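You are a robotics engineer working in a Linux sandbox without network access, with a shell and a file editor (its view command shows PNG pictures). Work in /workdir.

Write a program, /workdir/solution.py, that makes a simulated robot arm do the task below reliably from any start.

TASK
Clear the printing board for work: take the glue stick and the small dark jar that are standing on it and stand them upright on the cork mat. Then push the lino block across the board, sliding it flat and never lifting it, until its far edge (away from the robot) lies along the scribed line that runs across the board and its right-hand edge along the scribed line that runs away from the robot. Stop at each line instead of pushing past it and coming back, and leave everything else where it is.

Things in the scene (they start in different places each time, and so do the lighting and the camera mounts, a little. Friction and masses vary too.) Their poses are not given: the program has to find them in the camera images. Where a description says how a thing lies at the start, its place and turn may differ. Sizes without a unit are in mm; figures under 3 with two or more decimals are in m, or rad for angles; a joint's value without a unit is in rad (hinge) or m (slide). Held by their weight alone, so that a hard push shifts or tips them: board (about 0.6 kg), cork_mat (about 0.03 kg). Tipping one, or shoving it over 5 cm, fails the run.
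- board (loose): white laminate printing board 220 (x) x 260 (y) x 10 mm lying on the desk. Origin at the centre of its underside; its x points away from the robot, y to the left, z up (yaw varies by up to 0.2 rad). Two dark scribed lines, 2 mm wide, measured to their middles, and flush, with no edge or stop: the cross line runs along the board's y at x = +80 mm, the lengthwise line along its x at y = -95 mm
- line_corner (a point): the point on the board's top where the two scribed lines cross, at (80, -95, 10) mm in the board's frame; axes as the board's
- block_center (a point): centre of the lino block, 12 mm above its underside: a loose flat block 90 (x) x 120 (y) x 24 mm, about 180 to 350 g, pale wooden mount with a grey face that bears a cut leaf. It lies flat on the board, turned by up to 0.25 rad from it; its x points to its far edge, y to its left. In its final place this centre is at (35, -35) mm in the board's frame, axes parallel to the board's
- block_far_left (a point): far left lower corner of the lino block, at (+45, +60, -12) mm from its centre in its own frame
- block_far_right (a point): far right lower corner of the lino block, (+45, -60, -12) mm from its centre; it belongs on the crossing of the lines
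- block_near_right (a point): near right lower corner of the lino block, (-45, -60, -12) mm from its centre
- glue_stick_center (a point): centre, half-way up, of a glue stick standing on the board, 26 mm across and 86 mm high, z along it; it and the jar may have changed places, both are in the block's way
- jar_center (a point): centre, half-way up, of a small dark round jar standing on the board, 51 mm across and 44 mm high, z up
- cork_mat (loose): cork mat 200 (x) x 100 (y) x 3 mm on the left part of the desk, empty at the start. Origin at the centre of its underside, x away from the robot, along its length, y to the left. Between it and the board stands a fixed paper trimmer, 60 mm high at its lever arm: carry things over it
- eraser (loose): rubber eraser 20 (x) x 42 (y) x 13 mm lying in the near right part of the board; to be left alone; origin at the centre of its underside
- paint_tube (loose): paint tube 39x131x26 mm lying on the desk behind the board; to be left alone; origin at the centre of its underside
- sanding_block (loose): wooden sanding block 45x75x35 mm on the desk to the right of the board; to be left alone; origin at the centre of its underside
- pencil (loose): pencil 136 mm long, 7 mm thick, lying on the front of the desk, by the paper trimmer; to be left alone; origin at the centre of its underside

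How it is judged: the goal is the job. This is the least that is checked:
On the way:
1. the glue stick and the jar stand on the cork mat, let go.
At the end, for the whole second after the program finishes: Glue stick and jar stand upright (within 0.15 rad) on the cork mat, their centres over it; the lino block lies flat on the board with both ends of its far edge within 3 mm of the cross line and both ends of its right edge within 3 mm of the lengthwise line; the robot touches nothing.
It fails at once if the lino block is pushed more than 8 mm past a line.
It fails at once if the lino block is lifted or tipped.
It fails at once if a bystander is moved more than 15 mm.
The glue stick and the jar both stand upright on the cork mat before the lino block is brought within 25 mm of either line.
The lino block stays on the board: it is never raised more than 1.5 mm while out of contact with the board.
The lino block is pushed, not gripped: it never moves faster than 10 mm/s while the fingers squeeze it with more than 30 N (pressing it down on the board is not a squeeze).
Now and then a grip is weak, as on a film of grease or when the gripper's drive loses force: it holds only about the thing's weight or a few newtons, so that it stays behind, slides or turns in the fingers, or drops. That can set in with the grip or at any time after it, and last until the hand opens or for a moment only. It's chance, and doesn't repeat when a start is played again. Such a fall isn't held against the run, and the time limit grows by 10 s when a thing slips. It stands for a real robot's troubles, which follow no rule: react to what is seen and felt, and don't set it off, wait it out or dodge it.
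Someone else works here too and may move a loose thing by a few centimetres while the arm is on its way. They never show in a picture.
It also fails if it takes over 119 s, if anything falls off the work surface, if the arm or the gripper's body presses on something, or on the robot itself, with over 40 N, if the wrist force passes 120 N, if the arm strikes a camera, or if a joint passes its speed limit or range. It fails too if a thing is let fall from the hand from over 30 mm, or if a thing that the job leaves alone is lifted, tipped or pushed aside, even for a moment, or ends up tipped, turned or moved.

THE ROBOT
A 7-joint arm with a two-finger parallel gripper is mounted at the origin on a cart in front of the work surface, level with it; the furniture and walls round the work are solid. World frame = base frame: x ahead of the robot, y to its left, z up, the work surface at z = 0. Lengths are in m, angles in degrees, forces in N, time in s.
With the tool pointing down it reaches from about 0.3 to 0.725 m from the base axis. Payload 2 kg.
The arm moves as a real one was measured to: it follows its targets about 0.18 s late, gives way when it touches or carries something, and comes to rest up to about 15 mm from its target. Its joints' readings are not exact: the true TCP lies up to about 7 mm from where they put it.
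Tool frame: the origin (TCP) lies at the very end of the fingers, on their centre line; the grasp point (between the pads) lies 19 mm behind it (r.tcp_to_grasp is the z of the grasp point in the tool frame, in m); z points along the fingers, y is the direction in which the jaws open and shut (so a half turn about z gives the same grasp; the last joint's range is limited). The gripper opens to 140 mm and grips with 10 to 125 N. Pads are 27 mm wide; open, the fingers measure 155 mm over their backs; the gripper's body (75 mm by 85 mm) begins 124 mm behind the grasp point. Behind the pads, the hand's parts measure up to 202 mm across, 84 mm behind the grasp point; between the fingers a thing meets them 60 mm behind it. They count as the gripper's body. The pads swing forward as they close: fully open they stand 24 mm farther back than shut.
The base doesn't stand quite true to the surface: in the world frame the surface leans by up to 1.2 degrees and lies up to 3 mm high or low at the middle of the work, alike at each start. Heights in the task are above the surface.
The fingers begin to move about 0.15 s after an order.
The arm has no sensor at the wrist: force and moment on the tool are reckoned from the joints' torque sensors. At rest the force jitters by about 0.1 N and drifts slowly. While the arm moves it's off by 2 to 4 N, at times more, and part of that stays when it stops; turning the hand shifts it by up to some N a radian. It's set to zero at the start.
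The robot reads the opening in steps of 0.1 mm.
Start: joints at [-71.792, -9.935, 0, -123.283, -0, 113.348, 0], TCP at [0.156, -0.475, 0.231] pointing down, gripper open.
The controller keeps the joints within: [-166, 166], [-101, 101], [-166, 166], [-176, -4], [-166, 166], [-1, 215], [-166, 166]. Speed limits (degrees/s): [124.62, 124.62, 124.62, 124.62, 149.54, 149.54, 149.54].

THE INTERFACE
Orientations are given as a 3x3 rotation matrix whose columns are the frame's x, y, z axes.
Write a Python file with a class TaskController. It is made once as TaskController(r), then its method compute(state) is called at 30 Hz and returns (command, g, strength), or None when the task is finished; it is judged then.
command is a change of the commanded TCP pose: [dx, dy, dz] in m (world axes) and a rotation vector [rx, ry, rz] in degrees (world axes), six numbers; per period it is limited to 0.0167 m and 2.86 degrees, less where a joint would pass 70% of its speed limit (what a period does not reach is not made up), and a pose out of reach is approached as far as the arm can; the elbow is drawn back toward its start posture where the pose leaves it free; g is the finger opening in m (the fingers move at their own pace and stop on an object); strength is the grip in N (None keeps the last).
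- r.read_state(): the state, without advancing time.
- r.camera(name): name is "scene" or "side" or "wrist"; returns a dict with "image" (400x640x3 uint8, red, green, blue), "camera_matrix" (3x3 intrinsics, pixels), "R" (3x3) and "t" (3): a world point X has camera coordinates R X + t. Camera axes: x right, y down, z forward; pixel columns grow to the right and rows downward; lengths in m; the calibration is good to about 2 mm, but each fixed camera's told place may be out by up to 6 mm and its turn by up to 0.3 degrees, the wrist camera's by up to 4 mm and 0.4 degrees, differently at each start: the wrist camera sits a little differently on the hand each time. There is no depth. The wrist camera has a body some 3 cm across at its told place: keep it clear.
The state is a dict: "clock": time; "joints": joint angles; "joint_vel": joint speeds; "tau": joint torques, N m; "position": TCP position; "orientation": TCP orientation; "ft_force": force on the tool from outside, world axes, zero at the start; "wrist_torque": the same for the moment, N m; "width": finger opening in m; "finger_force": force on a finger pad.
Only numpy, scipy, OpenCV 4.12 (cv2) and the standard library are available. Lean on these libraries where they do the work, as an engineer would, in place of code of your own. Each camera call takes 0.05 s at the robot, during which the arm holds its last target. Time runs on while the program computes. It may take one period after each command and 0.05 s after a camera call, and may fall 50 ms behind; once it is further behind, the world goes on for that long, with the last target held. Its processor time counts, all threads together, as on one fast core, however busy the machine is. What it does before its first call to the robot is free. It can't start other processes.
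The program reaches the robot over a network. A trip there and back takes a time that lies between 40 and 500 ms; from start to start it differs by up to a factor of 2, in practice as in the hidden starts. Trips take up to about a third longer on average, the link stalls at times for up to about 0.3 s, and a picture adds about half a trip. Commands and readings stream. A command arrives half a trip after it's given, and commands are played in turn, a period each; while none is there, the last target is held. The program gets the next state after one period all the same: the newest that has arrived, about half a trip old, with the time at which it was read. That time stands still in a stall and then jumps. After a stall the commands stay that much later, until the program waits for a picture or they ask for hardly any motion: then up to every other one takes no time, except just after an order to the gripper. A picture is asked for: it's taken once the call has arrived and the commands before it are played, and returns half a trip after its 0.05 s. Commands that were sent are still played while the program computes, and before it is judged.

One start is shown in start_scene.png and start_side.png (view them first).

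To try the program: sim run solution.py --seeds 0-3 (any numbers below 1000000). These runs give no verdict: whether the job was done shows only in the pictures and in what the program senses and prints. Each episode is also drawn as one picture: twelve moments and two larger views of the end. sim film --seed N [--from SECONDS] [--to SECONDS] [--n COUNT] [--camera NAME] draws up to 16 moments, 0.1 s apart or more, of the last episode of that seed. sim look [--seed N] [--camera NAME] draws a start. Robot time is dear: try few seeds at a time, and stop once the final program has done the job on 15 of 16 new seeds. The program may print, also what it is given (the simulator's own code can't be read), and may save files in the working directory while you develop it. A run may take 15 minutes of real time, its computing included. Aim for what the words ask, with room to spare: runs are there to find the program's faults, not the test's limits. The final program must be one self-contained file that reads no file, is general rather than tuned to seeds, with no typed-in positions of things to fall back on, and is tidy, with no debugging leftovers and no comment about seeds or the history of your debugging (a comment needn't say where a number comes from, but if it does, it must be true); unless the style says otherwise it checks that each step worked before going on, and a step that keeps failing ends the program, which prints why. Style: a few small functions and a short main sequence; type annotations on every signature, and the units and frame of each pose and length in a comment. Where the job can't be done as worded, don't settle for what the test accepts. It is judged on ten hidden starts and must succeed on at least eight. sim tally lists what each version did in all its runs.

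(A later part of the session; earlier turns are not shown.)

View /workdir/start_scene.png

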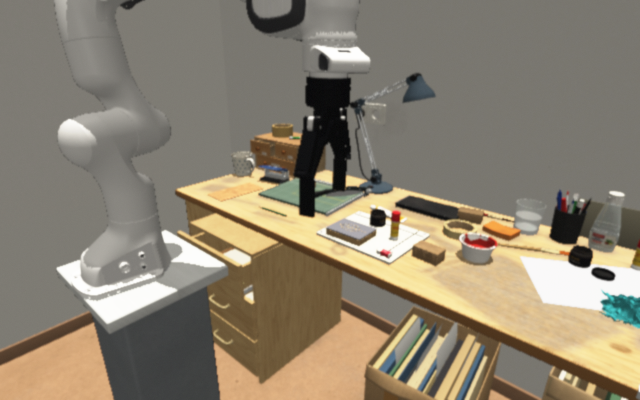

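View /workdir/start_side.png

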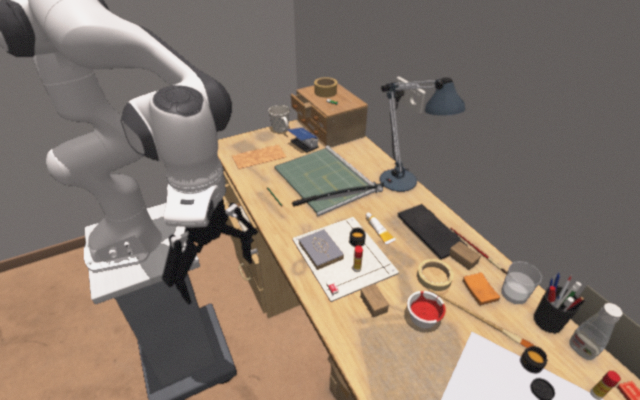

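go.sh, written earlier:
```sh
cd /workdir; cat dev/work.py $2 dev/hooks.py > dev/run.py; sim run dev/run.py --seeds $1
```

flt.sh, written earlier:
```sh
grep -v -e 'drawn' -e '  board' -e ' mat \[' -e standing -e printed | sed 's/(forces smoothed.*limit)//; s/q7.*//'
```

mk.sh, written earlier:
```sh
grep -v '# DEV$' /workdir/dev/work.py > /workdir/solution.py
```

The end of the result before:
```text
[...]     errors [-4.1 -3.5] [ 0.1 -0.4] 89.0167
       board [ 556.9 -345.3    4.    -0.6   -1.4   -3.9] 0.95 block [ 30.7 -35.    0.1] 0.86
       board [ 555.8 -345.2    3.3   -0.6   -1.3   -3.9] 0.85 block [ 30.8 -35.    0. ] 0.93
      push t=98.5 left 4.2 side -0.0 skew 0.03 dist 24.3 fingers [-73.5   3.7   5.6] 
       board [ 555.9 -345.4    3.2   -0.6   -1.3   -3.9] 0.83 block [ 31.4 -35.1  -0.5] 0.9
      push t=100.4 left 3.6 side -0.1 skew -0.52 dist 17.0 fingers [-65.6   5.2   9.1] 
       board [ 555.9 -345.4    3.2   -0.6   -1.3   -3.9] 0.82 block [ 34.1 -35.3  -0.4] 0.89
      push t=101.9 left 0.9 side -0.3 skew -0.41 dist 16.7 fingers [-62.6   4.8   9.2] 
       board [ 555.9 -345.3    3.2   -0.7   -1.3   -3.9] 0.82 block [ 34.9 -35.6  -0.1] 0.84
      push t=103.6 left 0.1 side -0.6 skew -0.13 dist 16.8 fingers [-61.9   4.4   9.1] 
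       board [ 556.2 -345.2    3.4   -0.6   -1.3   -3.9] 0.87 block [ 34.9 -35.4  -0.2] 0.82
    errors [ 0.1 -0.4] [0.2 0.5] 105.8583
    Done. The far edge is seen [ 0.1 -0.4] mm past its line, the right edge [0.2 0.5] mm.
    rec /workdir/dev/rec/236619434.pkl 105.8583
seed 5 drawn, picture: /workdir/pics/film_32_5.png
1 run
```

```bash
cd /workdir && cat dev/work.py
```

```bash
cd /workdir && ls -lt dev/rec | head -30; cat dev/go.sh dev/mk.sh dev/flt.sh dev/show.py dev/ov.py; ls dev; sim tally
```

```text
"""Clear the printing board onto the cork mat, then push the lino block to the scribed lines.

Lengths are in m, angles in rad, forces in N and times in s unless a comment says otherwise.
Points, heights and poses (4x4 matrices) are in the world (robot base) frame unless a comment says
otherwise. A thing's own frame has its origin at the centre of its underside and z up through it.
"""
from collections import deque
from dataclasses import dataclass
from typing import Any, Callable, Generator, Optional, Sequence

import cv2
import numpy as np
from scipy.ndimage import gaussian_filter1d
from scipy.optimize import least_squares
from scipy.spatial.transform import Rotation

cv2.setNumThreads(1)

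Array = np.ndarray
Feature = Callable[[Array], Array]  # maps RGB values to one number each
Fit = tuple[Array, float]  # a thing's pose and the share of its outline and lines found there
Steps = Generator[Array, None, Any]  # yields one arm command per control period


class StepFailed(Exception):
    """A step of the job did not work; the message says why."""


# ---------------------------------------------------------------- geometry

def pose_at(position: Sequence[float], yaw: float = 0.0, pitch: float = 0.0) -> Array:
    """Pose at a position, turned by yaw about z and then by pitch about its own y."""
    pose = np.eye(4)
    pose[:3, :3] = Rotation.from_euler("ZY", [yaw, pitch]).as_matrix()
    pose[:3, 3] = position
    return pose


def moved(pose: Array, change: Sequence[float]) -> Array:
    """Pose after a shift and a turn about its origin: [dx, dy, dz, rx, ry, rz], world axes."""
    result = pose.copy()
    result[:3, :3] = cv2.Rodrigues(np.array(change[3:], float))[0] @ pose[:3, :3]
    result[:3, 3] += change[:3]
    return result


def change_between(start: Array, end: Array) -> Array:
    """The change for which moved(start, change) is end."""
    turn = Rotation.from_matrix(end[:3, :3] @ start[:3, :3].T).as_rotvec()
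    return np.r_[end[:3, 3] - start[:3, 3], turn]


def to_world(pose: Array, points: Any) -> Array:
    """Points given in the frame of a pose, in the frame that the pose is given in."""
    return np.asarray(points) @ pose[:3, :3].T + pose[:3, 3]


def to_local(pose: Array, points: Any) -> Array:
    """The inverse of to_world."""
    return (np.asarray(points) - pose[:3, 3]) @ pose[:3, :3]


def yaw_of(pose: Array) -> float:
    """Heading of a pose, taken from its y axis so that pitching does not change it."""
    return float(np.arctan2(-pose[0, 1], pose[1, 1]))


def is_upright(pose: Array) -> bool:
    return pose[2, 2] > 0.9


def box(size: Array, heights: Sequence[float]) -> Array:
    """Corners of a size[0] x size[1] rectangle at each height, in a thing's frame."""
    return np.array([[x * size[0] / 2, y * size[1] / 2, z] for z in heights
                     for x, y in ((1, 1), (-1, 1), (-1, -1), (1, -1))])


def cylinder(radius: float, heights: Sequence[float]) -> Array:
    """Points on a circle at each height, in a thing's frame."""
    angles = np.linspace(0, 2 * np.pi, 24, endpoint=False)
    return np.array([[radius * np.cos(a), radius * np.sin(a), z] for z in heights for a in angles])


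# ---------------------------------------------------------------- how the things look

# Ratios of colours hardly change in a shadow. The 8 counts added keep down the noise of black.
def warmth(rgb: Array) -> Array:
    return np.log((rgb[..., 0] + 8) / (rgb[..., 2] + 8))


def coolness(rgb: Array) -> Array:
    return -warmth(rgb)


def greenness(rgb: Array) -> Array:
    return np.log((rgb[..., 1] + 8) / (rgb[..., 0] + 8))


def lightness(rgb: Array) -> Array:
    return np.log(rgb[..., 1] + 8)


def is_red(rgb: Array) -> Array:
    """Picks red, even if washed out by glare, but no shade of orange or brown."""
    return 2 * greenness(rgb) + warmth(rgb) < -0.25


def is_ochre(rgb: Array) -> Array:
    """Picks the pixels of a picture that are clearly warmer than the desk, but not red."""
    warm = warmth(rgb)
    return (warm > np.percentile(warm[::8, ::8], 75) + 0.22) & ~is_red(rgb)


@dataclass(frozen=True, eq=False)
class Model:
    """How a thing shows in a picture. Points are in the thing's frame."""
    corners: Array  # the convex hull of their pixels is the outline
    feature: Feature  # lower inside the outline than outside
    contrast: float  # the step in the feature that makes a clear edge
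    plain: bool = False  # evenly coloured: the outline is the first edge met from the inside
    lines: Sequence = ()  # the two ends of each thin line on it
    line_feature: Feature = lightness  # lower on the lines than beside them


@dataclass(frozen=True, eq=False)
class Item:
    """A round thing that is to be stood on the mat. Heights are in its own frame."""
    name: str
    radius: float
    height: float
    grip_height: float  # of the TCP
    mark: Feature  # picks the pixels of its coloured part
    mark_height: float
    tops: Sequence[Model]  # what may show from above while it stands


BOARD_SIZE = np.array([0.220, 0.260, 0.010])
BLOCK_SIZE = np.array([0.090, 0.120, 0.024])
MAT_SIZE = np.array([0.200, 0.100, 0.003])
LINE_CORNER = np.array([0.080, -0.095, 0.010])  # board's frame
BLOCK_GOAL = LINE_CORNER + [-BLOCK_SIZE[0] / 2, BLOCK_SIZE[1] / 2, 0]  # board's frame
SCRIBED_LINES = LINE_CORNER + [[[0, -0.02, 0], [0, 0.21, 0]], [[-0.17, 0, 0], [0.015, 0, 0]]]

# The leaf cut in the block's face, in the block's frame, as measured in wrist pictures.
LEAF_RIM = np.array([[0, 40, 24], [14, 25, 24], [21, 5, 24], [18, -15, 24], [0, -30, 24]]) / 1000
LEAF = [*zip(LEAF_RIM, LEAF_RIM[1:]), *zip(LEAF_RIM * [-1, 1, 1], LEAF_RIM[1:] * [-1, 1, 1]),
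        (LEAF_RIM[0], LEAF_RIM[-1] - [0, 0.02, 0])]

# The outlines of the board and of the block's face show a little inside their nominal sizes.
BOARD = Model(box(BOARD_SIZE - 0.0012, [0, BOARD_SIZE[2]]), warmth, 0.2, lines=list(SCRIBED_LINES))
BLOCK = Model(box(BLOCK_SIZE - 0.0007, [BLOCK_SIZE[2]]), lightness, 0.15, True, LEAF, coolness)
MAT = Model(box(MAT_SIZE, [MAT_SIZE[2]]), greenness, 0.06)
JAR_WALL = Model(np.vstack([cylinder(0.025, [0.005, 0.035]), cylinder(0.0215, [0.044])]), lightness, 0.4)
GLUE_BODY = Model(cylinder(0.012, [0.012, 0.085]), coolness, 0.2)  # without its white foot
GLUE_CAP = Model(cylinder(0.0123, [0.061, 0.085]), greenness, 0.2)
GLUE_CAP_IN_GLARE = Model(cylinder(0.0123, [0.085]), greenness, 0.2)  # only its end stays red
JAR = Item("jar", 0.0255, 0.044, 0.018, is_ochre, 0.032, [JAR_WALL])
GLUE = Item("glue stick", 0.013, 0.086, 0.040, is_red, 0.073, [GLUE_CAP, GLUE_CAP_IN_GLARE])

# Spread of a guess about the true pose: [x, y, z, rx, ry, rz], world axes; 0 holds it fixed.
FREE = np.array([0.02, 0.02, 0.005, 0.01, 0.01, 0.1])
LEVEL = np.array([0.02, 0.02, 0.003, 0, 0, 0.1])
SLIDING = np.array([0.02, 0.02, 0, 0, 0, 0.1])


# ---------------------------------------------------------------- finding them in pictures

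class View:
    """One picture with its calibration. Pixels are (column, row)."""

    def __init__(self, shot: dict) -> None:
        self.rgb = shot["image"].astype(np.float32)
        self.matrix = shot["camera_matrix"] @ np.c_[shot["R"], shot["t"]]
        self.focal = shot["camera_matrix"][0, 0]  # px
        self.eye = -shot["R"].T @ shot["t"]
        self.camera = pose_at(self.eye)
        self.camera[:3, :3] = shot["R"].T

    def project(self, points: Array) -> Array:
        scaled = points @ self.matrix[:, :3].T + self.matrix[:, 3]
        return scaled[..., :2] / scaled[..., 2:]

    def point_at(self, pixel: Array, height: float) -> Array:
        """The point at a height that is seen at a pixel."""
        ray = np.linalg.solve(self.matrix[:, :3], [*pixel, 1.0])
        return self.eye + ray * (height - self.eye[2]) / ray[2]

    def shows(self, pixels: Array) -> Array:
        return np.all((pixels > 3) & (pixels < np.array(self.rgb.shape[1::-1]) - 4), axis=-1)


def sample(image: Array, pixels: Array) -> Array:
    """Image values at a 2-D array of pixels."""
    return cv2.remap(image, pixels.astype(np.float32), None, cv2.INTER_LINEAR,
                     borderMode=cv2.BORDER_REPLICATE)


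def best(fits: Sequence[tuple]) -> tuple:
    """The (pose, score) pair with the highest score; (None, 0) if there is none."""
    return max(fits, key=lambda fit: fit[1], default=(None, 0))


def along(view: View, pose: Array, segments: Sequence, spacing: float) -> tuple[Array, Array]:
    """Points (thing's frame) about spacing px apart on segments, and their normals in the picture."""
    points, normals = [], []
    for start, end in segments:
        run = np.diff(view.project(to_world(pose, [start, end])), axis=0)[0]
        length = np.linalg.norm(run) + 1e-9
        count = int(np.clip(length / spacing, 1, 200))
        points.append(np.linspace(start, end, 2 * count + 1)[1::2])
        normals.append(np.tile([run[1] / length, -run[0] / length], (count, 1)))
    return np.vstack(points), np.vstack(normals)


def outline(view: View, model: Model, pose: Array, spacing: float) -> tuple[Array, Array]:
    """Points (thing's frame) on the outline of a thing, and their outward normals in the picture."""
    pixels = view.project(to_world(pose, model.corners)).astype(np.float32)
    hull = model.corners[cv2.convexHull(pixels, returnPoints=False).ravel()]
    return along(view, pose, list(zip(hull, np.roll(hull, -1, axis=0))), spacing)


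def search(view: View, model: Model, guess: Array, reach: Sequence[float], step: float,
           turns: Sequence[float]) -> Array:
    """The pose that best explains the edges and lines, among shifts within +-reach (x, y) and turns."""
    blur = max(1.0, 0.5 * step * view.focal / np.linalg.norm(view.eye - guess[:3, 3]))  # px
    smooth = cv2.GaussianBlur(model.feature(view.rgb), (0, 0), blur)
    slope = cv2.merge(np.gradient(smooth)[::-1]) * (2.5 * blur / model.contrast)
    grooves = cv2.morphologyEx(model.line_feature(view.rgb), cv2.MORPH_BLACKHAT, np.ones((7, 7)))
    grooves = cv2.GaussianBlur(np.minimum(grooves / 0.4, 1), (0, 0), blur) * blur
    shifts = np.mgrid[-reach[0]:reach[0]:step, -reach[1]:reach[1]:step, 0:1].reshape(3, -1).T
    found = []
    for turn in turns:
        pose = moved(guess, [0, 0, 0, 0, 0, turn])
        points, normals = outline(view, model, pose, 7 * blur)
        pixels = view.project(to_world(pose, points) + shifts[:, None])
        rise = np.einsum("spk,pk->sp", sample(slope, pixels), normals) * view.shows(pixels)
        score = np.clip(abs(rise) if model.plain else rise, -0.5, 1).mean(axis=1)
        if model.lines:
            points = to_world(pose, along(view, pose, model.lines, 5 * blur)[0])
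            score += sample(grooves, view.project(points + shifts[:, None])).mean(axis=1)
        found.append((moved(pose, [*shifts[score.argmax()], 0, 0, 0]), score.max()))
    return best(found)[0]


def find_edges(view: View, model: Model, pixels: Array, normals: Array, reach: float,
               on_line: bool) -> Array:
    """How far (px) along each normal the outline, or the thin line, lies; NaN where there is none."""
    offsets = np.arange(-reach - 2, reach + 2.1, 0.5)
    across = pixels[:, None] + offsets[:, None] * normals[:, None]
    tangents = normals[:, None, ::-1] * [1, -1]
    rgb = np.mean([sample(view.rgb, across + k * tangents) for k in (-1, 0, 1)], axis=0)
    if on_line:
        strength = 80 * gaussian_filter1d(model.line_feature(rgb), 2, order=2, mode="nearest")
    elif model.plain:
        slope = gaussian_filter1d(rgb, 1, axis=1, order=1, mode="nearest")
        strength = 8 * np.linalg.norm(slope, axis=2) / (rgb[:, :1, 1] + 8) / model.contrast
    else:
        strength = 10 * gaussian_filter1d(model.feature(rgb), 1.5, order=1, mode="nearest") / model.contrast
    before, middle, after = strength[:, 3:-5], strength[:, 4:-4], strength[:, 5:-3]
    peaks = (middle > 1) & (middle >= before) & (middle > after)
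    column = np.argmax(peaks if model.plain and not on_line else peaks * middle, axis=1)
    peak = np.arange(len(pixels)), column
    fraction = (before - after)[peak] / np.minimum(2 * (before - 2 * middle + after)[peak], -1e-9)
    return np.where(peaks[peak], offsets[4:-4][column] + 0.5 * fraction, np.nan)


def snap(view: View, model: Model, guess: Array, spread: Array, cover: Optional[Array] = None) -> Fit:
    """Fit a thing's outline and lines to the picture, from a guess that is within a few px.

    cover is a picture-sized mask of the pixels at which another thing hides it.
    """
    pose, scale = guess, np.diag(spread)[:, spread > 0]
    change = np.zeros(scale.shape[1])  # from the guess, in units of its spread
    for reach in (7, 3, 2):
        parts = [(*outline(view, model, pose, 4), False)]
        if model.lines:
            parts.append((*along(view, pose, model.lines, 2), True))
        points, normals = (np.vstack([part[k] for part in parts]) for k in (0, 1))
        offsets = np.concatenate([find_edges(view, model, view.project(to_world(pose, p)), n, reach, on_line)
                                  for p, n, on_line in parts])
        pixels = view.project(to_world(pose, points))
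        visible = view.shows(pixels) & (cover is None or sample(cover, pixels[None])[0] == 0)
        seen = visible & np.isfinite(offsets)

        def misfit(trial: Array) -> Array:
            shift = view.project(to_world(moved(guess, scale @ trial), points)) - pixels
            return np.r_[(np.sum(shift * normals, axis=1) - offsets)[seen], trial]

        fit = least_squares(misfit, change, bounds=(-4, 4), loss="cauchy", f_scale=reach / 4,
                            max_nfev=15, ftol=1e-4)
        change, pose = fit.x, moved(guess, scale @ fit.x)
    return pose, np.sum(abs(fit.fun[:seen.sum()]) < 1) / max(visible.sum(), 0.4 * len(points))


def locate(view: View, model: Model, guess: Array, spread: Array, reach: float, turn: float,
           cover: Optional[Array] = None) -> Fit:
    """Search for a flat thing within +-reach and +-turn of a guess, then fit it."""
    turns = np.linspace(-turn, turn, 2 * round(turn / 0.06) + 1)
    return snap(view, model, search(view, model, guess, (reach, reach), 0.004, turns), spread, cover)


def marks(view: View, item: Item) -> Array:
    """Centres (px) of the patches that have the colour of an item's mark."""
    mask = cv2.morphologyEx(item.mark(view.rgb).astype(np.uint8), cv2.MORPH_OPEN, np.ones((3, 3)))
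    _, _, stats, centres = cv2.connectedComponentsWithStats(mask)
    return centres[1:][stats[1:, cv2.CC_STAT_AREA] > 80]


def find_standing(view: View, item: Item, near: Array, reach: float,
                  spread: Array = SLIDING) -> Optional[Array]:
    """Pose of an item that stands within reach of a point and at its height, or None."""
    feet = [view.point_at(pixel, near[2] + item.mark_height) - [0, 0, item.mark_height]
            for pixel in marks(view, item)]
    pose, match = best([snap(view, model, pose_at(foot), spread) for model in item.tops
< truncated lines 315-646 >
...k.items[item], miss = seen, np.r_[(seen - hand)[:2, 3], 0]
        print("   miss", to_local(hand, seen[:3, 3]) * 1e3)  # DEV
        if np.linalg.norm(seen[:3, 3] - foot) > 0.012:  # it has been moved, and the block may have too
            see_board(view, desk, 0.06)
        elif above:
            yield from arm.move(arm.goal[:3] + miss, speed=NEAR_SPEED)
            return True
    return False


def straddle_lying(arm: Arm, desk: Desk, item: Item) -> Steps:
    """Bring the open fingers down astride a lying item, leaning toward its top; False if not seen."""
    def grip_point() -> Array:
        return to_world(desk.items[item], [0, 0, item.height / 2])

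    def attitude() -> tuple[float, float]:
        turn = (yaw_of(desk.items[item]) + np.pi / 2) % (2 * np.pi) - np.pi / 2
        return (turn, FALLEN_PITCH) if turn < np.pi / 2 else (turn - np.pi, -FALLEN_PITCH)

    yield from arm.travel(np.r_[grip_point()[:2], CLEAR_HEIGHT], attitude()[0])
    view, _ = yield from arm.look()
    seen = find_released(view, item, grip_point() - [0, 0, item.radius], 0.1)
    if seen is None or is_upright(seen):
        return False
    desk.items[item] = seen
    yield from arm.travel(np.r_[grip_point()[:2], CLEAR_HEIGHT], *attitude())
    if (yield from arm.lower(grip_point() + [0, 0, item.radius + 0.015], NEAR_SPEED, 10)):
        return False
    yield from arm.wait(0.5)
    yield from arm.lower(grip_point() - [0, 0, item.radius + 0.025], 2 * TOUCH_SPEED, 5)
    yield from arm.move(arm.goal[:3] + [0, 0, 0.006], speed=NEAR_SPEED)
    return True


def has_slipped(view: View, hand: Array, item: Item, held: Array) -> bool:
    """Whether an item has slid down from held (tool frame), which moves its mark up in the picture."""
    shifts = marks(view, item) - view.project(to_world(hand @ held, [0, 0, item.mark_height]))
    print("   shift", shifts[np.linalg.norm(shifts, axis=1) < 60].round(1).tolist())  # DEV
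    return not np.any((np.linalg.norm(shifts, axis=1) < 3 * SLIP_SHIFT) & (shifts[:, 1] > -SLIP_SHIFT))


def pick_up(arm: Arm, desk: Desk, item: Item) -> Steps:
    """Grip the straddled item and lift it clear. Returns its pose in the tool frame, or None."""
    def weak() -> bool:
        return not (arm.holds(item) and arm.grips_firmly())

    yield from arm.set_jaws(0)
    yield from arm.wait(0.1)
    start, standing = arm.goal[:3], is_upright(desk.items[item])
    held = np.linalg.inv(arm.pose()) @ desk.items[item]
    held[1, 3] = 0  # the jaws have centred it
    print("   grip", arm.state["width"], arm.state["finger_force"], arm.state["clock"])  # DEV
    if not (yield from arm.move(start + [0, 0, 0.02], speed=NEAR_SPEED, stop=weak)):
        view, hand = yield from arm.look()
        if not (standing and has_slipped(view, hand, item, held)):
            top = np.r_[start[:2], CLEAR_HEIGHT + np.linalg.norm(held[:3, 3])]
            if not (yield from arm.move(top, speed=LIFT_SPEED, stop=weak)):
                return held
    print(f"The grip on the {item.name} is poor: letting go to try again.")
    yield from arm.lower(start - [0, 0, 0.002], NEAR_SPEED, 5, item)
    yield from arm.wait(0.5)
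    lost = not arm.holds(item)
    yield from arm.set_jaws(2 * (item.radius + JAW_ROOM))
    if lost:
        yield from seek(arm, desk, item)
    return None


def set_down(arm: Arm, desk: Desk, item: Item, held: Array, speed: float) -> Steps:
    """Stand an item at held (tool frame) on the free part of the mat, let go and rise."""
    others = [pose[:3, 3] for other, pose in desk.items.items() if other is not item]
    slot = max(MAT_SLOTS, key=lambda slot: min(0.2, *np.linalg.norm(to_world(desk.mat, slot) - others, axis=1)))
    pitch = -np.arctan2(held[0, 2], -held[2, 2])  # stands the item upright
    leaning = abs(pitch) > 0.3
    yaw = yaw_of(desk.mat) - leaning * np.sign(pitch) * np.pi / 2  # a hand that leans, leans to the right

    def standing() -> Array:
        return to_world(desk.mat, slot) - hand_pose(np.r_[slot, yaw, pitch])[:3, :3] @ held[:3, 3]

    yield from arm.move(np.r_[standing()[:2], arm.goal[2]], yaw, pitch, LIFT_SPEED)
    if not (yield from arm.lower(standing() + [0, 0, 0.016], speed, 8, item)):
        view, _ = yield from arm.look(0.2)
        if not leaning and see_mat(view, desk) and np.linalg.norm(standing()[:2] - arm.goal[:2]) > 0.008:
            yield from arm.move(np.r_[standing()[:2], arm.goal[2]], speed=NEAR_SPEED)
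        yield from arm.lower(np.r_[arm.goal[:2], standing()[2] - 0.02], TOUCH_SPEED, 4, item)
        print("   touched", (arm.state["position"] - standing()) * 1e3, arm.state["clock"])  # DEV
    yield from arm.wait(0.2)
    yield from arm.set_jaws(2 * (item.radius + JAW_ROOM))
    desk.items[item] = pose_at(to_world(desk.mat, slot))
    yield from arm.rise()
    if leaning:
        yield from arm.travel(arm.goal[:3], yaw_of(desk.mat))


def carry_to_mat(arm: Arm, desk: Desk, item: Item, held: Array) -> Steps:
    """Carry an item at held (tool frame) over the trimmer and stand it on the mat; False if it drops."""
    lookout = np.r_[to_world(desk.mat, MAT_SLOTS[1])[:2], arm.goal[2]]
    yield from arm.move(lookout, yaw_of(desk.mat), 0, stop=lambda: not arm.holds(item))
    last_held = arm.state["position"]
    view, hand = yield from arm.look()
    if not arm.holds(item):
        print(f"The {item.name} has dropped from the hand.")
        desk.items[item] = pose_at(last_held)
        return False
    if not see_mat(view, desk):
        raise StepFailed("the cork mat cannot be found")
    secure = arm.grips_firmly() and not has_slipped(view, hand, item, held)
    yield from set_down(arm, desk, item, held, LIFT_SPEED if secure else NEAR_SPEED)
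    return True


def check_mat(arm: Arm, desk: Desk) -> Steps:
    """Look again at the mat and at the items believed to stand on it."""
    placed = [item for item in desk.items if desk.stands_on_mat(item)]
    view, _ = yield from arm.look(0.1)
    see_mat(view, desk)
    for item in placed:
        seen = find_released(view, item, desk.items[item][:3, 3], 0.06)
        if seen is None:
            yield from seek(arm, desk, item)
        else:
            desk.items[item] = seen


def transfer(arm: Arm, desk: Desk, item: Item) -> Steps:
    """One try at taking an item to the mat; afterwards the desk tells where it is."""
    arm.opening = 2 * (item.radius + JAW_ROOM)
    straddle = straddle_standing if is_upright(desk.items[item]) else straddle_lying
    if not (yield from straddle(arm, desk, item)):
        yield from seek(arm, desk, item)
    elif (held := (yield from pick_up(arm, desk, item))) is not None:
        if not (yield from carry_to_mat(arm, desk, item, held)):
            yield from seek(arm, desk, item)
    if desk.stands_on_mat(item):
        yield from check_mat(arm, desk)


def clear_board(arm: Arm, desk: Desk) -> Steps:
    """Stand the items on the mat, the tall one first so that it is out of the hand's way."""
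    tries = dict.fromkeys((GLUE, JAR), 0)
    while item := next((item for item in tries if not desk.stands_on_mat(item)), None):
        tries[item] += 1
        if tries[item] > ATTEMPTS:
            raise StepFailed(f"the {item.name} could not be stood on the mat")
        yield from transfer(arm, desk, item)


# ---------------------------------------------------------------- pushing the block

FORWARD, RIGHTWARD = 0.0, -np.pi / 2  # headings of the two pushes in the board's frame
PUSH_HEIGHT = 0.009  # of the TCP above the board; the spread finger tips stand a little higher
STEERING = 0.45  # sideways per forward travel at which the block still follows the two fingers
LEAN = 0.26  # of the hand, away from the trimmer's handle, while it is at the board's left edge
LEAN_BEYOND = 0.072  # the block is this far left of its place then
NUDGE = 0.025  # how far the leaning hand pushes before it starts afresh, upright
FINE = 0.006  # the last part of a push, done in tiny strokes
ON_LINE = 0.0007  # a push ends this near to its line
ACCEPTED = 0.002  # largest distance of a corner of the block from its line at the end


def push_frame(desk: Desk, heading: float) -> tuple[Array, Array]:
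    """A frame at the block's final place with x along the push, and the block's origin in that frame."""
    frame = pose_at(BLOCK_GOAL, heading)
    return desk.board @ frame, to_local(frame, desk.block[:3, 3])


def half_depth(heading: float) -> float:
    """From the block's centre to the face that a push acts on."""
    return BLOCK_SIZE[0 if heading == FORWARD else 1] / 2


def get_behind(arm: Arm, desk: Desk, heading: float) -> Steps:
    """Lower the spread fingers just behind the block, with the camera ahead of them, above it."""
    def start() -> tuple[Array, float, float]:
        frame, centre = push_frame(desk, heading)
        rear = to_local(frame, to_world(desk.board @ desk.block, BLOCK.corners))[:, 0].min()
        yaw = yaw_of(desk.board) + heading + (-np.pi if heading == FORWARD else np.pi)
        lean = LEAN if heading == RIGHTWARD and centre[0] < -LEAN_BEYOND else 0
        face = centre[1] - half_depth(heading) * yaw_of(desk.block)
        return to_world(frame, [rear - PAD_HALF_WIDTH - 0.014, face, PUSH_HEIGHT]), yaw, -lean

    def above(position: Array, yaw: float, pitch: float, distance: float) -> Array:
        return to_world(pose_at(position, yaw, pitch), [0, 0, distance])

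    arm.opening = 0.55 * BLOCK_SIZE[1 if heading == FORWARD else 0]
    for _ in range(ATTEMPTS):
        planned, yaw, pitch = start()
        yield from arm.travel(above(planned, yaw, pitch, CLEAR_HEIGHT - 0.015), yaw)
        view, _ = yield from arm.look()
        if not see_board(view, desk, 0.06):
            yield from survey_board(arm, desk)
            continue
        position, yaw, pitch = start()
        if np.linalg.norm(position - planned) < 0.02:
            yield from arm.move(above(position, yaw, pitch, 0.05), yaw, pitch, LIFT_SPEED)
            yield from arm.wait(0.3)
            if not (yield from arm.lower(position, NEAR_SPEED, 8)):
                return
    raise StepFailed("the fingers cannot be brought down behind the block")


def plan_stroke(centre: Array, skew: float, heading: float) -> tuple[float, float]:
    """How far to move the block along and across the push, from its origin in the push frame."""
    stroke = -centre[0] * (0.78 if centre[0] < -FINE else 0.9)
    if abs(skew) > 0.05:  # a short stroke first squares it against the two fingers
        stroke = min(stroke, 0.012 + 0.08 * abs(skew))
    # Edging to the right on the way forward makes room for the hand beside the trimmer.
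    across = -max(centre[1] - FINE, 0) if heading == FORWARD else -centre[1]
    if abs(skew) > 0.05 and across * skew < 0:  # steering that way would keep it skew
        across = 0
    return stroke, float(np.clip(across, -STEERING * stroke, STEERING * stroke))


def push(arm: Arm, desk: Desk, heading: float) -> Steps:
    """Push the block up to a line in ever shorter strokes, measuring what is left after each."""
    yield from get_behind(arm, desk, heading)
    arm.trimming, leaning = False, abs(arm.goal[4]) > LEAN / 2
    for _ in range(1 if leaning else 9):
        view, hand = yield from arm.look(0.7)
        if not see_board(view, desk, 0.04):
            break
        frame, centre = push_frame(desk, heading)
        fingers, skew = to_local(frame, hand[:3, 3]), yaw_of(desk.block)
        distance = centre[0] - half_depth(heading) - fingers[0]
        print("  push t=%.1f left %.1f side %.1f skew %.2f dist %.1f fingers" % (arm.state["clock"], -centre[0] * 1e3, centre[1] * 1e3, np.degrees(skew), distance * 1e3), fingers * 1e3, "q7 %.0f" % arm.state["joints"][6], arm.state["ft_force"])  # DEV
        if centre[0] > -ON_LINE or abs(fingers[1] - centre[1]) > 0.02 or distance < 0.005:
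            break
        desk.contact = min(desk.contact, distance)
        gap = 0.85 * max(distance - desk.contact - 0.001, 0)  # too little rather than too much
        stroke, across = (NUDGE, 0) if leaning else plan_stroke(centre, skew, heading)
        turn = -skew if gap == 0 and abs(skew) < 0.05 else 0
        arm.inching = gap == 0 and centre[0] > -FINE
        shift = frame[:3, :3] @ [gap + stroke, across - turn * half_depth(heading), 0]
        yield from arm.move(arm.goal[:3] + shift, arm.goal[3] + turn, speed=PUSH_SPEED)
        desk.block = pose_at(to_world(pose_at(BLOCK_GOAL, heading), centre + [stroke, across, 0]))
    arm.inching = False
    yield from arm.move(arm.goal[:3] - 0.009 * push_frame(desk, heading)[0][:3, 0], speed=PUSH_SPEED / 2)
    yield from arm.move(to_world(hand_pose(arm.goal), [0, 0, -0.07]), speed=LIFT_SPEED)
    arm.trimming = True


def overshoots(desk: Desk) -> tuple[Array, Array]:
    """How far past its line each end of the block's far edge, and of its right edge, lies."""
    far_left, _, near_right, far_right = to_world(desk.block, box(BLOCK_SIZE, [0])) - LINE_CORNER
    return np.array([far_left[0], far_right[0]]), -np.array([near_right[1], far_right[1]])


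def align_block(arm: Arm, desk: Desk) -> Steps:
    """Push the block to the cross line, then to the lengthwise line, until it is seen on both."""
    for _ in range(ATTEMPTS + 2):
        far, right = overshoots(desk)
        print("errors", far * 1e3, right * 1e3, arm.state["clock"])  # DEV
        if max(abs(far).max(), abs(right).max()) < ACCEPTED:
            return
        if far.mean() < -ON_LINE - 0.1 * abs(right.mean()):  # less is made up on the way to the right
            yield from push(arm, desk, FORWARD)
        elif right.mean() < -ON_LINE:
            yield from push(arm, desk, RIGHTWARD)
        else:
            break
        view, _ = yield from arm.look(0.2)
        if not see_board(view, desk, 0.06):
            yield from survey_board(arm, desk)
    raise StepFailed("the block's edges could not be brought onto the lines")


# ---------------------------------------------------------------- the job

def job(arm: Arm) -> Steps:
    desk = first_look(arm.robot)
    yield from survey_board(arm, desk, (GLUE, JAR))
    yield from clear_board(arm, desk)
    yield from align_block(arm, desk)
    far, right = np.round(np.multiply(overshoots(desk), 1000), 1)
    print(f"Done. The far edge is seen {far} mm past its line, the right edge {right} mm.")


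def dev_pose(p):  # DEV
    return np.r_[p[:3, 3] * 1e3, np.degrees(Rotation.from_matrix(p[:3, :3]).as_euler("xyz"))].round(1)  # DEV
# DEV
# DEV
class TaskController:
    """Plays the job, one command per call."""

    def __init__(self, r: Any) -> None:
        self.arm = Arm(r)
        self.steps = job(self.arm)

    def compute(self, state: dict) -> Optional[tuple[Array, float, float]]:
        self.arm.state = state
        try:
            return next(self.steps), self.arm.opening, GRIP_FORCE
        except StopIteration:
            return None
        except StepFailed as failure:
            print(f"Stopped: {failure}.")
            return None
```

```text
total 358496
-rw-r--r-- 1 agent agent 29623215 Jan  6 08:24 236619434.pkl
-rw-r--r-- 1 agent agent 10791087 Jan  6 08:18 233954368.pkl
-rw-r--r-- 1 agent agent 10782343 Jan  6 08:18 233953504.pkl
-rw-r--r-- 1 agent agent 10784403 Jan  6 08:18 233949459.pkl
-rw-r--r-- 1 agent agent  6476106 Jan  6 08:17 233954318.pkl
-rw-r--r-- 1 agent agent 14619072 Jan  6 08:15 231837252.pkl
-rw-r--r-- 1 agent agent 25529038 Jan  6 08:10 228458123.pkl
-rw-r--r-- 1 agent agent 22229486 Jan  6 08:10 228333426.pkl
-rw-r--r-- 1 agent agent 22241191 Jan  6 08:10 228299290.pkl
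-rw-r--r-- 1 agent agent 22227310 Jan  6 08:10 228254164.pkl
-rw-r--r-- 1 agent agent 22247819 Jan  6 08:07 226627424.pkl
-rw-r--r-- 1 agent agent 22244886 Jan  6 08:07 226628476.pkl
-rw-r--r-- 1 agent agent 21451530 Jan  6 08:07 226628393.pkl
-rw-r--r-- 1 agent agent 21432420 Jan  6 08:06 226632489.pkl
-rw-r--r-- 1 agent agent 22181742 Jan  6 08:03 2224414.pkl
-rw-r--r-- 1 agent agent  2413852 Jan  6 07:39 2210635.pkl
-rw-r--r-- 1 agent agent 34269792 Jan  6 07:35 2207013.pkl
-rw-r--r-- 1 agent agent  3151392 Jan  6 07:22 2201550.pkl
-rw-r--r-- 1 agent agent  3153606 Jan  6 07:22 2201518.pkl
-rw-r--r-- 1 agent agent  3152130 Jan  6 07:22 2201375.pkl
-rw-r--r-- 1 agent agent  3151392 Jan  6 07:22 2201373.pkl
-rw-r--r-- 1 agent agent  3151392 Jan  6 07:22 2201357.pkl
-rw-r--r-- 1 agent agent  3149178 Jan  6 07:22 2201341.pkl
-rw-r--r-- 1 agent agent  3152868 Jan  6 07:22 2201189.pkl
-rw-r--r-- 1 agent agent  3152868 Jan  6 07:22 2201190.pkl
-rw-r--r-- 1 agent agent  3151392 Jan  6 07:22 2201170.pkl
-rw-r--r-- 1 agent agent  3152130 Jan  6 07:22 2201171.pkl
-rw-r--r-- 1 agent agent 13981477 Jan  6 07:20 2199197.pkl
cd /workdir; cat dev/work.py $2 dev/hooks.py > dev/run.py; sim run dev/run.py --seeds $1
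grep -v '# DEV$' /workdir/dev/work.py > /workdir/solution.py
grep -v -e 'drawn' -e '  board' -e ' mat \[' -e standing -e printed | sed 's/(forces smoothed.*limit)//; s/q7.*//'
import numpy as np,cv2,pickle,sys
log,pics=pickle.load(open('dev/rec/%s.pkl'%sys.argv[1],'rb'))
a,b=(float(sys.argv[2]),float(sys.argv[3])) if len(sys.argv)>2 else (0,999)
ims=[]
for i,(n,c,st) in enumerate(pics):
    if st and a<=st['clock']<=b:
        im=c['image'][...,::-1].copy();cv2.putText(im,'%d t=%.1f'%(i,st['clock']),(5,20),0,.7,(255,255,255),2);ims.append(im)
while len(ims)%3: ims.append(ims[0]*0)
cv2.imwrite('dev/m.png',np.vstack([np.hstack(ims[i:i+3]) for i in range(0,len(ims),3)]))
exec(open('dev/work.py').read())
import pickle,sys
np.set_printoptions(suppress=True,precision=1)
log,pics=pickle.load(open('dev/rec/%s.pkl'%sys.argv[1],'rb'))
class R:
    def camera(s,n): return pics[1][1]
d=first_look(R());see_board(View(pics[2][1]),d,.1);ims=[]
show=[int(a) for a in sys.argv[3:]]
for i,(n,c,st) in enumerate(pics):
    if st and st['clock']>float(sys.argv[2]):
        v=View(c);print(i,'%.1f'%st['clock'],end='');see_board(v,d,.07)
        if i in show:
            im=cv2.resize(c['image'][...,::-1],None,fx=1.5,fy=1.5)
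            for m,p in ((BOARD,d.board),(BLOCK,d.board@d.block)):
                for (pt,nn),ln in ((outline(v,m,p,6),False),(along(v,p,m.lines,6),True)):
                    u=v.project(to_world(p,pt));o=find_edges(v,m,u,nn,3,ln)
                    for a,b in zip(u,o): cv2.circle(im,tuple(((a+.5)*1.5).astype(int)),1,(255,0,0) if not np.isfinite(b) else (0,255,0) if abs(b)<1 else (0,0,255),-1)
            cv2.putText(im,str(i),(5,20),0,.7,(255,255,255),2);ims.append(im)
if ims:
    ims+=[ims[0]*0]*(len(ims)%2);cv2.imwrite('dev/m.png',np.vstack([np.hstack(ims[i:i+2]) for i in range(0,len(ims),2)]))
a.py
b.py
ba.py
c.py
d1.py
d2.py
drop.py
fit.py
fit2.py
flt.sh
go.sh
hooks.py
idn.py
idr.py
leaf.npy
lg.py
m.png
mk.sh
o.txt
osim.py
ov.py
p0.py
p1.py
p1_1799219432.pkl
p1_1799219434.pkl
par0.3.npy
par0.6.npy
par0.7.npy
par0.8.npy
par0.9.npy
par1.npy
par2.npy
rec
run.py
show.py
start.pkl
sv.py
t1.py
t2.py
t3.py
top.png
top.py
vision.py
work.py
version 1, dev/p0.py: 1 runs, on seeds 0; peak wrist force 0 N, highest fall 0 mm, largest shift of a thing to be left alone 0 mm
version 2, dev/p1.py: 2 runs, on seeds 0-1; peak wrist force 1 N, highest fall 0 mm, largest shift of a thing to be left alone 0 mm
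version 3, dev/run.py: 1 runs, on seeds 0; peak wrist force 83 N, highest fall 1 mm, largest shift of a thing to be left alone 0 mm
version 4, dev/run.py: 10 runs, on seeds 2-11; peak wrist force 3 N, highest fall 0 mm, largest shift of a thing to be left alone 0 mm
version 5, dev/run.py: 1 runs, on seeds 0; peak wrist force 7 N, highest fall 0 mm, largest shift of a thing to be left alone 0 mm
version 6, dev/run.py: 1 runs, on seeds 1; peak wrist force 2 N, highest fall 0 mm, largest shift of a thing to be left alone 0 mm
version 7, dev/run.py: 2 runs, on seeds 0-1; peak wrist force 6 N, highest fall 0 mm, largest shift of a thing to be left alone 0 mm
version 8, dev/run.py: 8 runs, on seeds 2-9; peak wrist force 9 N, highest fall 0 mm, largest shift of a thing to be left alone 0 mm
version 9, dev/run.py: 1 runs, on seeds 3; peak wrist force 6 N, highest fall 172 mm, largest shift of a thing to be left alone 0 mm
version 10, dev/run.py: 4 runs, on seeds 12-15; peak wrist force 40 N, highest fall 114 mm, largest shift of a thing to be left alone 0 mm
version 11, dev/run.py: 1 runs, on seeds 5; peak wrist force 6 N, highest fall 0 mm, largest shift of a thing to be left alone 0 mm
The program as it stands hasn't run.
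```

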